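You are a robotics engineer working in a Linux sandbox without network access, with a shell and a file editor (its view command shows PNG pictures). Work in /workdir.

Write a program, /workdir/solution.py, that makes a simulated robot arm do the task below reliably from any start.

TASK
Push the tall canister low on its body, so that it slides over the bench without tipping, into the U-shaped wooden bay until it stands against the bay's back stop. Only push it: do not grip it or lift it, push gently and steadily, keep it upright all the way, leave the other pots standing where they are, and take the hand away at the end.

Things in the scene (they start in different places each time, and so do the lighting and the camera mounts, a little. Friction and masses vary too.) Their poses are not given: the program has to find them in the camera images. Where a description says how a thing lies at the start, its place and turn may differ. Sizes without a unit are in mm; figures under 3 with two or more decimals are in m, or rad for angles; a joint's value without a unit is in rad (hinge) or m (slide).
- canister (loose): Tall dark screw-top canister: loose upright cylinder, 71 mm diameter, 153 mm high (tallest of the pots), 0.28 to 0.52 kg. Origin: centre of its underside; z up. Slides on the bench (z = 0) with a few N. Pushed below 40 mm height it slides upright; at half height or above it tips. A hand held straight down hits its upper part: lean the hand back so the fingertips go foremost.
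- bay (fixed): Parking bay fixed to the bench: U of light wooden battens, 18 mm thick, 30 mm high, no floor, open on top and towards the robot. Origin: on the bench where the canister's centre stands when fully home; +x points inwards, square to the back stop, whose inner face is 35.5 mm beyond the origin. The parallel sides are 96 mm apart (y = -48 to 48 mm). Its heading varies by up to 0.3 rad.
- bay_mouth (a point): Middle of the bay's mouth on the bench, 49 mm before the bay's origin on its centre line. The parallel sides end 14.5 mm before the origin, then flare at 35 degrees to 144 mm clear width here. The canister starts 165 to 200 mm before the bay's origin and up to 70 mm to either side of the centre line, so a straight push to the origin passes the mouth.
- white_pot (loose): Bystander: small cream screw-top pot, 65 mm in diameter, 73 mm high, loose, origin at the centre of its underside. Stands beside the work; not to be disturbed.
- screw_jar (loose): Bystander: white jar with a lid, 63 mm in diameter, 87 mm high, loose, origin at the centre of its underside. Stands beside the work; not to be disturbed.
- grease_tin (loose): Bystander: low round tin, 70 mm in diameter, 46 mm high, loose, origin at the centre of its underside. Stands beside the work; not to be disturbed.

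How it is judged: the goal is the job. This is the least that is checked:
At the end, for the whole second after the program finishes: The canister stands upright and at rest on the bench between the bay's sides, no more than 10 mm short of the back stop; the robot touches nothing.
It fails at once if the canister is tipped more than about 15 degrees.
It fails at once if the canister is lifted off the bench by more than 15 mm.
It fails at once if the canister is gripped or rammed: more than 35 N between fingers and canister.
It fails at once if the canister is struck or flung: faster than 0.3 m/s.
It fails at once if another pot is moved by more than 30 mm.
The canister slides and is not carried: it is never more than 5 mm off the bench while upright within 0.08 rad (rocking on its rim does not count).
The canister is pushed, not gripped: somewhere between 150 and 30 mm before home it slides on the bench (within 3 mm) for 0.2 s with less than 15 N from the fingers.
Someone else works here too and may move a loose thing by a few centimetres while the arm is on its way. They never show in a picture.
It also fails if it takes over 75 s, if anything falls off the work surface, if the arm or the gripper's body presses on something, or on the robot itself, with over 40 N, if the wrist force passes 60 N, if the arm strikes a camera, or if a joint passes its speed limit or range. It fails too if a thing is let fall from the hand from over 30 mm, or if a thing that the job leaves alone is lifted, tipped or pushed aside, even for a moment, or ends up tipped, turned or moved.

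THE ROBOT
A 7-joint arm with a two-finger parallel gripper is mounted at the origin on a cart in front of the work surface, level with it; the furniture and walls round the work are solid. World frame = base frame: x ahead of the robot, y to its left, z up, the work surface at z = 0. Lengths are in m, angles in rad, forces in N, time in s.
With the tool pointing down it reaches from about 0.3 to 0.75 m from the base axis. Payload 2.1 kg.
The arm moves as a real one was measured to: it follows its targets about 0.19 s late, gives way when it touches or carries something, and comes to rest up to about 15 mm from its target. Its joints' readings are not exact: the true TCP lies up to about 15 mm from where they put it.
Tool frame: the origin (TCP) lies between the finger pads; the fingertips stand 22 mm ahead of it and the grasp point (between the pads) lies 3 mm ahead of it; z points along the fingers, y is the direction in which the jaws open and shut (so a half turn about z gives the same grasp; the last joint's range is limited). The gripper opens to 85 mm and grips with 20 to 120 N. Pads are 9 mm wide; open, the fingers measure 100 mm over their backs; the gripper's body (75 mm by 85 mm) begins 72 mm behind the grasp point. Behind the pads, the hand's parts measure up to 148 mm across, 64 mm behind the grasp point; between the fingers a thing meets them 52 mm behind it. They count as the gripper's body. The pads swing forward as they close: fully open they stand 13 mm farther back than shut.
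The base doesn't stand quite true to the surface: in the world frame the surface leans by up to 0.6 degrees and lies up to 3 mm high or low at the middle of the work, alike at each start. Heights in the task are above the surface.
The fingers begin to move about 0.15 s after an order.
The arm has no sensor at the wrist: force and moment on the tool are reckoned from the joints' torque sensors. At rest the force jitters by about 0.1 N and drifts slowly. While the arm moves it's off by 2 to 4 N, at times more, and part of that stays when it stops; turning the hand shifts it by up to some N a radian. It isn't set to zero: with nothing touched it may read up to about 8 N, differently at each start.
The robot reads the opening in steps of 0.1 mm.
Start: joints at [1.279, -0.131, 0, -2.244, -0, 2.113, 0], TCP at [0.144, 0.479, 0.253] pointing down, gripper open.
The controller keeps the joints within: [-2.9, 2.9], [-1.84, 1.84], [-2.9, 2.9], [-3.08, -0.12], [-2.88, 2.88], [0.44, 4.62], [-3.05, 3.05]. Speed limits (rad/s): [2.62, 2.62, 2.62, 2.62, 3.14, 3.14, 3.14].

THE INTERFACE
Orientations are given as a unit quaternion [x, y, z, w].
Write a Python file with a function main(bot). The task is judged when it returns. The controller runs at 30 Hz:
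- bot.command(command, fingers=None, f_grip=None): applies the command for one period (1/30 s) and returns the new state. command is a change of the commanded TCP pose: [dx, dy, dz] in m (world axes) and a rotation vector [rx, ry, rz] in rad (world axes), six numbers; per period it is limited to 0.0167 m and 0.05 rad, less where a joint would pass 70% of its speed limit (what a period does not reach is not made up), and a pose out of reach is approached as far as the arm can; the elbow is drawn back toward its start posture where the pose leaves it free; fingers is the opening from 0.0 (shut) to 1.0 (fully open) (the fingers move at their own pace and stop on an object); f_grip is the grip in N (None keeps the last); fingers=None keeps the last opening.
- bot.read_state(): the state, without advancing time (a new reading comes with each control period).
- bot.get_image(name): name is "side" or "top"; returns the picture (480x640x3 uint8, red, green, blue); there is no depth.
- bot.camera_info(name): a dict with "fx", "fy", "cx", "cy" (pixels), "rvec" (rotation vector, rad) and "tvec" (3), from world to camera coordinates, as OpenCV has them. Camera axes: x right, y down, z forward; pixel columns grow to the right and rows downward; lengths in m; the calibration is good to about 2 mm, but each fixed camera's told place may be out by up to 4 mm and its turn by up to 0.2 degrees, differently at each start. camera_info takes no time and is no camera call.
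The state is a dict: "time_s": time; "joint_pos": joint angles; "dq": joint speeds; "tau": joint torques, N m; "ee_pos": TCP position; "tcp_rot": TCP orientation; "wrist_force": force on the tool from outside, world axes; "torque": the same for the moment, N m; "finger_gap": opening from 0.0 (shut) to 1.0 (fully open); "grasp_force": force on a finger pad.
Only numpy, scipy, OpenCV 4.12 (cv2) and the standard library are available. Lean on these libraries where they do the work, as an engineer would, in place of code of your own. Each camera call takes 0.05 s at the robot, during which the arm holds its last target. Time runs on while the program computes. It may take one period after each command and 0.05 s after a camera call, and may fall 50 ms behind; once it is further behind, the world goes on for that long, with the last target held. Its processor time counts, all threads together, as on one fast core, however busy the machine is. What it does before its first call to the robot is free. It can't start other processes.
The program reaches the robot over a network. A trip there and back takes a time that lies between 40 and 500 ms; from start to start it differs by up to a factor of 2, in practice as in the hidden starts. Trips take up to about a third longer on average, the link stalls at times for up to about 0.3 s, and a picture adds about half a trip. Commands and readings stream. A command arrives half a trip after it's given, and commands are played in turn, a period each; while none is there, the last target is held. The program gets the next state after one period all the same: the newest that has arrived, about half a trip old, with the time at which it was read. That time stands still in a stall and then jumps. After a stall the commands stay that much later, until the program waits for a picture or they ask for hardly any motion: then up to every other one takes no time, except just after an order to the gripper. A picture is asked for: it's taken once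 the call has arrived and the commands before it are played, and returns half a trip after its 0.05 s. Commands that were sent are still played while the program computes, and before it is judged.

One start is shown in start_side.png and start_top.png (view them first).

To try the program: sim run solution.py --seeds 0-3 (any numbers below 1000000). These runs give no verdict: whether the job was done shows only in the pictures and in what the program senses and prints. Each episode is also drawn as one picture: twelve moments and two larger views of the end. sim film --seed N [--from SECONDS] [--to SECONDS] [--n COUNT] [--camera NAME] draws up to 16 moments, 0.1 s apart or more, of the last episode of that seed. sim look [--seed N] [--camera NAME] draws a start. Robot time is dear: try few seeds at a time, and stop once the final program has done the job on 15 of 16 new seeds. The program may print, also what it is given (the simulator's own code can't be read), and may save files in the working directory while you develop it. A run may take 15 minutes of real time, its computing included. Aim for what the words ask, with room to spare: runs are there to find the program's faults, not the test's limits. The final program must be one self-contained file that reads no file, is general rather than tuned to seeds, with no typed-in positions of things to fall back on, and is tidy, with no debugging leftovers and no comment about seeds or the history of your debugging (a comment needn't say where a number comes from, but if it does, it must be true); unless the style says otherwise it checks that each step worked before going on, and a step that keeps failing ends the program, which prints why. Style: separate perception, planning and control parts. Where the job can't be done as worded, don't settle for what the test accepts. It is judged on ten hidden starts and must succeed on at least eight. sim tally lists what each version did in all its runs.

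View /workdir/start_side.png

View /workdir/start_top.png

```bash
cd /workdir; ls -la; sim --help; sim run --help; sim look --help; sim film --help; nproc; python3 -V
```

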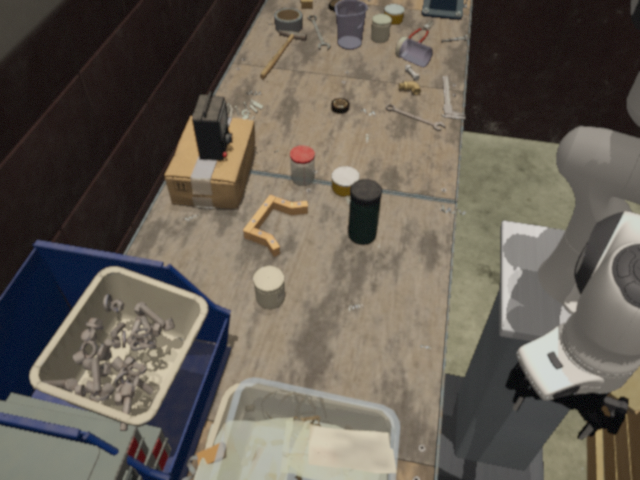

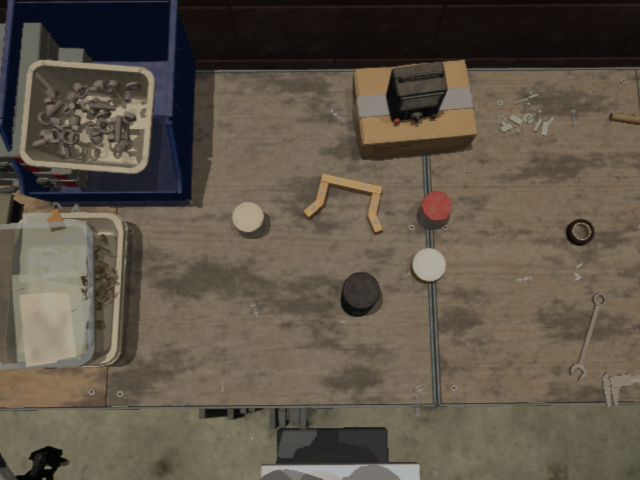

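```text
total 792
drwxr-xr-x  3 agent agent   4096 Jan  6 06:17 .
drwxr-xr-x 23 root  root    4096 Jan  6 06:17 ..
drwxr-xr-x  2 agent agent   4096 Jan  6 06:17 pics
-rw-r--r--  1 agent agent 420463 Jan  1  1970 start_side.png
-rw-r--r--  1 agent agent 376640 Jan  1  1970 start_top.png
usage: sim [-h] {run,look,film,tally} ...

positional arguments:
  {run,look,film,tally}

options:
  -h, --help            show this help message and exit
usage: sim run [-h] [--seeds SEEDS] [--film] program

positional arguments:
  program

options:
  -h, --help     show this help message and exit
  --seeds SEEDS
  --film
usage: sim look [-h] [--seed SEED] [--camera CAMERA]

options:
  -h, --help       show this help message and exit
  --seed SEED
  --camera CAMERA
usage: sim film [-h] [--seed SEED] [--from START] [--to STOP] [--n N]
                [--camera CAMERA]

options:
  -h, --help       show this help message and exit
  --seed SEED
  --from START
  --to STOP
  --n N
  --camera CAMERA
4
Python 3.13.15
```

```bash
cd /workdir; mkdir -p data; cat > grab.py <<'E'
import numpy as np, cv2, json, time, os
def main(bot):
    s=bot.read_state(); print(s)
    k=len([f for f in os.listdir('data') if f.endswith('json')])
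    tag='%d'%int(abs(bot.camera_info('top')['tvec'][0])*1e7)
    info={}
    for n in('top','side'):
        im=bot.get_image(n); cv2.imwrite(f'data/{tag}_{n}.png',im[...,::-1])
        info[n]={a:np.asarray(b).tolist() for a,b in bot.camera_info(n).items()}
        print(bot.read_state()['time_s'])
    json.dump(info,open(f'data/{tag}.json','w')); print(tag,info)
E
sim run grab.py --seeds 0-7; ls data pics; sim tally
```

```text
seed 0: ran (2.34 s)
  peaks (forces smoothed over 0.04 s; joint_speed as a share of its limit): {'wrist_N': 0.04, 'joint_speed': 0.0}
  printed:
    {'time_s': 0.0, 'joint_pos': array([ 1.27898137e+00, -1.30436787e-01,  3.57392000e-05, -2.24570249e+00,
           -2.47465217e-09,  2.11227050e+00,  3.54329028e-05]), 'dq': array([-0.00195562, -0.00114299, -0.00185937, -0.00031223,  0.00097671,
            0.00299112,  0.0002375 ]), 'tau': array([  0.80523368, -28.27307065,   0.66653729,  23.86488193,
             0.97752237,   2.07758433,  -0.08878394]), 'ee_pos': array([0.14356309, 0.4779818 , 0.25203025]), 'tcp_rot': array([ 0.80239891,  0.59678618, -0.00120025,  0.00089566]), 'wrist_force': array([ 1.86097025,  1.97771043, -3.21065867]), 'torque': array([ 0.26479106, -0.45860814, -0.13042957]), 'grasp_force': 0.0, 'finger_gap': 1.0000936768149882}
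    0.3583
    0.8917
    520485 {'top': {'fx': 645.9889516998317, 'fy': 645.9889516998317, 'cx': 320.23256239124817, 'cy': 250.48331079408263, 'rvec': [2.1089585806232867, -2.115817745955987, 0.21900720406638682], 'tvec': [0.05204852257893605, 0.5809541966217976, 1.2287461087031808]}, 'side': {'fx': 583.45467742735, 'fy': 583.45467742735, 'cx': 322.5526036602819, 'cy': 238.71588339424852, 'rvec': [0.26715695493557673, -2.8528432471637823, 1.0778918554433952], 'tvec': [0.5611949676771555, 0.08530482510691446, 1.290454168256922]}}
seed 1: ran (2.18 s)
  peaks (forces smoothed over 0.04 s; joint_speed as a share of its limit): {'wrist_N': 0.04, 'joint_speed': 0.0}
  printed:
    {'time_s': 0.0, 'joint_pos': array([ 1.27900406e+00, -1.30415995e-01,  4.10021987e-06, -2.24572507e+00,
            6.40631244e-06,  2.11233051e+00, -9.40952838e-06]), 'dq': array([-0.00165888, -0.00038936,  0.00201224,  0.0014433 ,  0.00123144,
            0.00145078,  0.00081888]), 'tau': array([  0.56377059, -27.15654327,   0.4700001 ,  24.5940515 ,
             0.65119787,   2.98703739,  -0.08755341]), 'ee_pos': array([0.1435674 , 0.47798653, 0.25201476]), 'tcp_rot': array([ 0.80238912,  0.59679936, -0.00119647,  0.00088681]), 'wrist_force': array([-0.14727041, -3.02552724, -0.85867329]), 'torque': array([-0.14016375,  0.03369771, -0.12346506]), 'grasp_force': 0.0, 'finger_gap': 1.0000936768149882}
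    0.3167
    0.75
    411309 {'top': {'fx': 645.9889516998317, 'fy': 645.9889516998317, 'cx': 320.23256239124817, 'cy': 250.48331079408263, 'rvec': [2.107967577164644, -2.148055972952889, 0.1993542016348835], 'tvec': [0.04113090589863601, 0.5516604514090465, 1.2396573588092745]}, 'side': {'fx': 583.45467742735, 'fy': 583.45467742735, 'cx': 322.5526036602819, 'cy': 238.71588339424852, 'rvec': [0.24265370255384963, -2.872058145631603, 1.0658686080359925], 'tvec': [0.5596101860648627, 0.07631116668382827, 1.3188749180227621]}}
seed 2: ran (2.0 s)
  peaks (forces smoothed over 0.04 s; joint_speed as a share of its limit): {'wrist_N': 0.04, 'joint_speed': 0.0}
  printed:
    {'time_s': 0.0, 'joint_pos': array([ 1.27903460e+00, -1.30415219e-01,  1.86915539e-05, -2.24570461e+00,
           -1.82765545e-05,  2.11234871e+00,  5.70997211e-06]), 'dq': array([ 0.00133865,  0.0004203 ,  0.00103735, -0.00179164,  0.00098093,
            0.00041535,  0.00019159]), 'tau': array([ 4.98224956e-02, -2.83186906e+01, -2.50356921e-02,  2.47854178e+01,
            4.67940891e-01,  2.71097283e+00,  1.46956743e-02]), 'ee_pos': array([0.14355438, 0.47800429, 0.25202534]), 'tcp_rot': array([ 0.80237642,  0.59681649, -0.00117437,  0.00088478]), 'wrist_force': array([-0.15343623, -0.21553436, -3.05871652]), 'torque': array([ 0.0948612 ,  0.21807791, -0.02256018]), 'grasp_force': 0.0, 'finger_gap': 1.0000936768149882}
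    0.2417
    0.6
    540972 {'top': {'fx': 645.9889516998317, 'fy': 645.9889516998317, 'cx': 320.23256239124817, 'cy': 250.48331079408263, 'rvec': [2.081306683688124, -2.1437588226255047, 0.20545301714186198], 'tvec': [0.05409726926673966, 0.5640248934056911, 1.257918956826314]}, 'side': {'fx': 583.45467742735, 'fy': 583.45467742735, 'cx': 322.5526036602819, 'cy': 238.71588339424852, 'rvec': [0.26290061555162986, -2.860123438382159, 1.0461713483234083], 'tvec': [0.5895048423408936, 0.0710559019300661, 1.299002589071031]}}
seed 3: ran (2.18 s)
  peaks (forces smoothed over 0.04 s; joint_speed as a share of its limit): {'wrist_N': 0.04, 'joint_speed': 0.0}
  printed:
    {'time_s': 0.0, 'joint_pos': array([ 1.27901259e+00, -1.30419301e-01, -3.96804560e-06, -2.24570719e+00,
            3.69405521e-05,  2.11231856e+00,  1.28638158e-05]), 'dq': array([ 2.79394327e-04,  8.20798498e-04, -5.79225342e-04, -1.31916180e-03,
           -2.21613873e-06, -1.32428036e-03, -7.30402365e-05]), 'tau': array([ 6.12199540e-01, -2.60056169e+01,  5.02727842e-01,  2.22260155e+01,
            7.77511706e-01,  2.05814859e+00,  8.93780264e-03]), 'ee_pos': array([0.14356268, 0.47799234, 0.25202356]), 'tcp_rot': array([ 0.80240032,  0.59678432, -0.00120087,  0.00087316]), 'wrist_force': array([1.28011955, 0.75098628, 1.59644332]), 'torque': array([ 0.10165328, -0.11685849, -0.0360477 ]), 'grasp_force': 0.0, 'finger_gap': 1.0000936768149882}
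    0.3167
    0.7333
    463400 {'top': {'fx': 645.9889516998317, 'fy': 645.9889516998317, 'cx': 320.23256239124817, 'cy': 250.48331079408263, 'rvec': [2.105218638358165, -2.1329773311529707, 0.19385414483800315], 'tvec': [0.04634003416370758, 0.5645583178944613, 1.256884880297562]}, 'side': {'fx': 583.45467742735, 'fy': 583.45467742735, 'cx': 322.5526036602819, 'cy': 238.71588339424852, 'rvec': [0.36053094477413516, -2.864336938475593, 1.047754980237118], 'tvec': [0.5723467234539836, 0.09966155228326848, 1.2926615266275319]}}
seed 4: ran (1.99 s)
  peaks (forces smoothed over 0.04 s; joint_speed as a share of its limit): {'wrist_N': 0.04, 'joint_speed': 0.0}
  printed:
    {'time_s': 0.0, 'joint_pos': array([ 1.27900941e+00, -1.30415040e-01,  1.22851437e-05, -2.24568899e+00,
            1.11388021e-05,  2.11231701e+00, -3.63681682e-05]), 'dq': array([-5.13066165e-04, -1.20370355e-03, -1.11038282e-03,  1.66358114e-04,
            7.76074491e-04, -4.96055667e-04, -7.83017235e-05]), 'tau': array([ -1.46081132, -27.35087254,  -1.52014471,  24.51967438,
            -0.10450174,   3.0353833 ,  -0.21794255]), 'ee_pos': array([0.14356329, 0.47799904, 0.25202964]), 'tcp_rot': array([ 0.8023778 ,  0.59681461, -0.00118869,  0.00087915]), 'wrist_force': array([-4.04344218, -1.02602761, -0.82770389]), 'torque': array([-0.09639066,  0.61711944, -0.24097502]), 'grasp_force': 0.0, 'finger_gap': 1.0000936768149882}
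    0.2583
    0.5833
    704600 {'top': {'fx': 645.9889516998317, 'fy': 645.9889516998317, 'cx': 320.23256239124817, 'cy': 250.48331079408263, 'rvec': [2.032721587972888, -2.1874661839917677, 0.22106298046382], 'tvec': [0.0704600634582063, 0.5823974351749553, 1.2218821936701911]}, 'side': {'fx': 583.45467742735, 'fy': 583.45467742735, 'cx': 322.5526036602819, 'cy': 238.71588339424852, 'rvec': [0.34341794534938347, -2.8535583233333712, 1.0838432960100441], 'tvec': [0.5738470109424559, 0.12576162117934642, 1.3073186810921762]}}
seed 5: ran (2.07 s)
  peaks (forces smoothed over 0.04 s; joint_speed as a share of its limit): {'wrist_N': 0.04, 'joint_speed': 0.0}
  printed:
    {'time_s': 0.0, 'joint_pos': array([ 1.27901430e+00, -1.30439096e-01,  6.38604420e-06, -2.24574178e+00,
            1.54485510e-05,  2.11228851e+00, -4.32395420e-05]), 'dq': array([-0.00092168, -0.00210137,  0.00043833, -0.00034387,  0.00089226,
           -0.00264895, -0.00125485]), 'tau': array([ -0.12230905, -27.52829856,  -0.24855242,  24.66747978,
             1.09576224,   3.26118244,   0.43605266]), 'ee_pos': array([0.14355504, 0.47797299, 0.25201496]), 'tcp_rot': array([ 0.80237667,  0.59681606, -0.00121299,  0.00089444]), 'wrist_force': array([-0.2126346 , -2.08415028, -0.64803855]), 'torque': array([-0.58411846, -0.06131592,  0.39999465]), 'grasp_force': 0.0, 'finger_gap': 1.0000936768149882}
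    0.2667
    0.6667
    555088 {'top': {'fx': 645.9889516998317, 'fy': 645.9889516998317, 'cx': 320.23256239124817, 'cy': 250.48331079408263, 'rvec': [2.0694893140637296, -2.146180173046338, 0.22430990036839102], 'tvec': [0.055508860624493776, 0.5708941377009304, 1.2530337307744686]}, 'side': {'fx': 583.45467742735, 'fy': 583.45467742735, 'cx': 322.5526036602819, 'cy': 238.71588339424852, 'rvec': [0.22542776826507893, -2.8791126918690693, 1.0397752440755075], 'tvec': [0.5712835549234525, 0.04627596350472631, 1.300179248698622]}}
seed 6: ran (2.02 s)
  peaks (forces smoothed over 0.04 s; joint_speed as a share of its limit): {'wrist_N': 0.04, 'joint_speed': 0.0}
  printed:
    {'time_s': 0.0, 'joint_pos': array([ 1.27897934e+00, -1.30442822e-01,  5.56660453e-06, -2.24571692e+00,
           -2.58161308e-05,  2.11234480e+00, -3.98641927e-06]), 'dq': array([ 0.00020743, -0.00136256, -0.00082633,  0.00031646,  0.00041081,
           -0.00062004,  0.00011387]), 'tau': array([ -0.81284018, -26.58818956,  -0.90465184,  22.17232046,
             0.62087178,   1.71966103,   0.29754317]), 'ee_pos': array([0.14358716, 0.47799044, 0.25203313]), 'tcp_rot': array([ 0.80239274,  0.59679455, -0.00116842,  0.00088324]), 'wrist_force': array([-0.37209827,  3.13934976,  0.21726313]), 'torque': array([0.42901081, 0.03387005, 0.26383378]), 'grasp_force': 0.0, 'finger_gap': 1.0000936768149882}
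    0.2583
    0.6083
    159266 {'top': {'fx': 645.9889516998317, 'fy': 645.9889516998317, 'cx': 320.23256239124817, 'cy': 250.48331079408263, 'rvec': [2.139081002592415, -2.091585447647599, 0.20349042303464793], 'tvec': [0.015926671726798222, 0.5607614731372627, 1.259776360456595]}, 'side': {'fx': 583.45467742735, 'fy': 583.45467742735, 'cx': 322.5526036602819, 'cy': 238.71588339424852, 'rvec': [0.3042840370835859, -2.8712507784418273, 1.030518728812382], 'tvec': [0.5705585491892831, 0.07356503875480098, 1.301651279940597]}}
seed 7: ran (2.28 s)
  peaks (forces smoothed over 0.04 s; joint_speed as a share of its limit): {'wrist_N': 0.04, 'joint_speed': 0.0}
  printed:
    {'time_s': 0.0, 'joint_pos': array([ 1.27898765e+00, -1.30414266e-01,  7.32701353e-07, -2.24575050e+00,
            1.13216892e-05,  2.11229585e+00, -5.17893374e-06]), 'dq': array([ 0.00016552, -0.00012443,  0.00148654, -0.00147523,  0.00074557,
            0.00070434, -0.00083822]), 'tau': array([  0.73139771, -26.87017316,   0.60501678,  23.96781274,
             0.87840073,   2.83540002,   0.05597556]), 'ee_pos': array([0.14357015, 0.47796479, 0.25199922]), 'tcp_rot': array([ 0.802397  ,  0.5967887 , -0.00122266,  0.00090338]), 'wrist_force': array([ 0.7598555 , -2.10966738,  0.0434016 ]), 'torque': array([-0.24739511, -0.08295068,  0.02763185]), 'grasp_force': 0.0, 'finger_gap': 1.0000936768149882}
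    0.3417
    0.8417
    240564 {'top': {'fx': 645.9889516998317, 'fy': 645.9889516998317, 'cx': 320.23256239124817, 'cy': 250.48331079408263, 'rvec': [2.1180143562382354, -2.1485200008053873, 0.2279182611141675], 'tvec': [0.024056441942037547, 0.5610800511126894, 1.232676733266624]}, 'side': {'fx': 583.45467742735, 'fy': 583.45467742735, 'cx': 322.5526036602819, 'cy': 238.71588339424852, 'rvec': [0.33383011112096256, -2.8595940949291068, 1.0704970571031478], 'tvec': [0.5630028734022722, 0.10917186567732534, 1.269255846521335]}}
8 run
data:
159266.json
159266_side.png
159266_top.png
240564.json
240564_side.png
240564_top.png
411309.json
411309_side.png
411309_top.png
463400.json
463400_side.png
463400_top.png
520485.json
520485_side.png
520485_top.png
540972.json
540972_side.png
540972_top.png
555088.json
555088_side.png
555088_top.png
704600.json
704600_side.png
704600_top.png

pics:
version 1, grab.py: 8 runs, on seeds 0-7; peak wrist force 0 N, highest fall 0 mm, largest shift of a thing to be left alone 0 mm
The program as it stands hasn't run.
```

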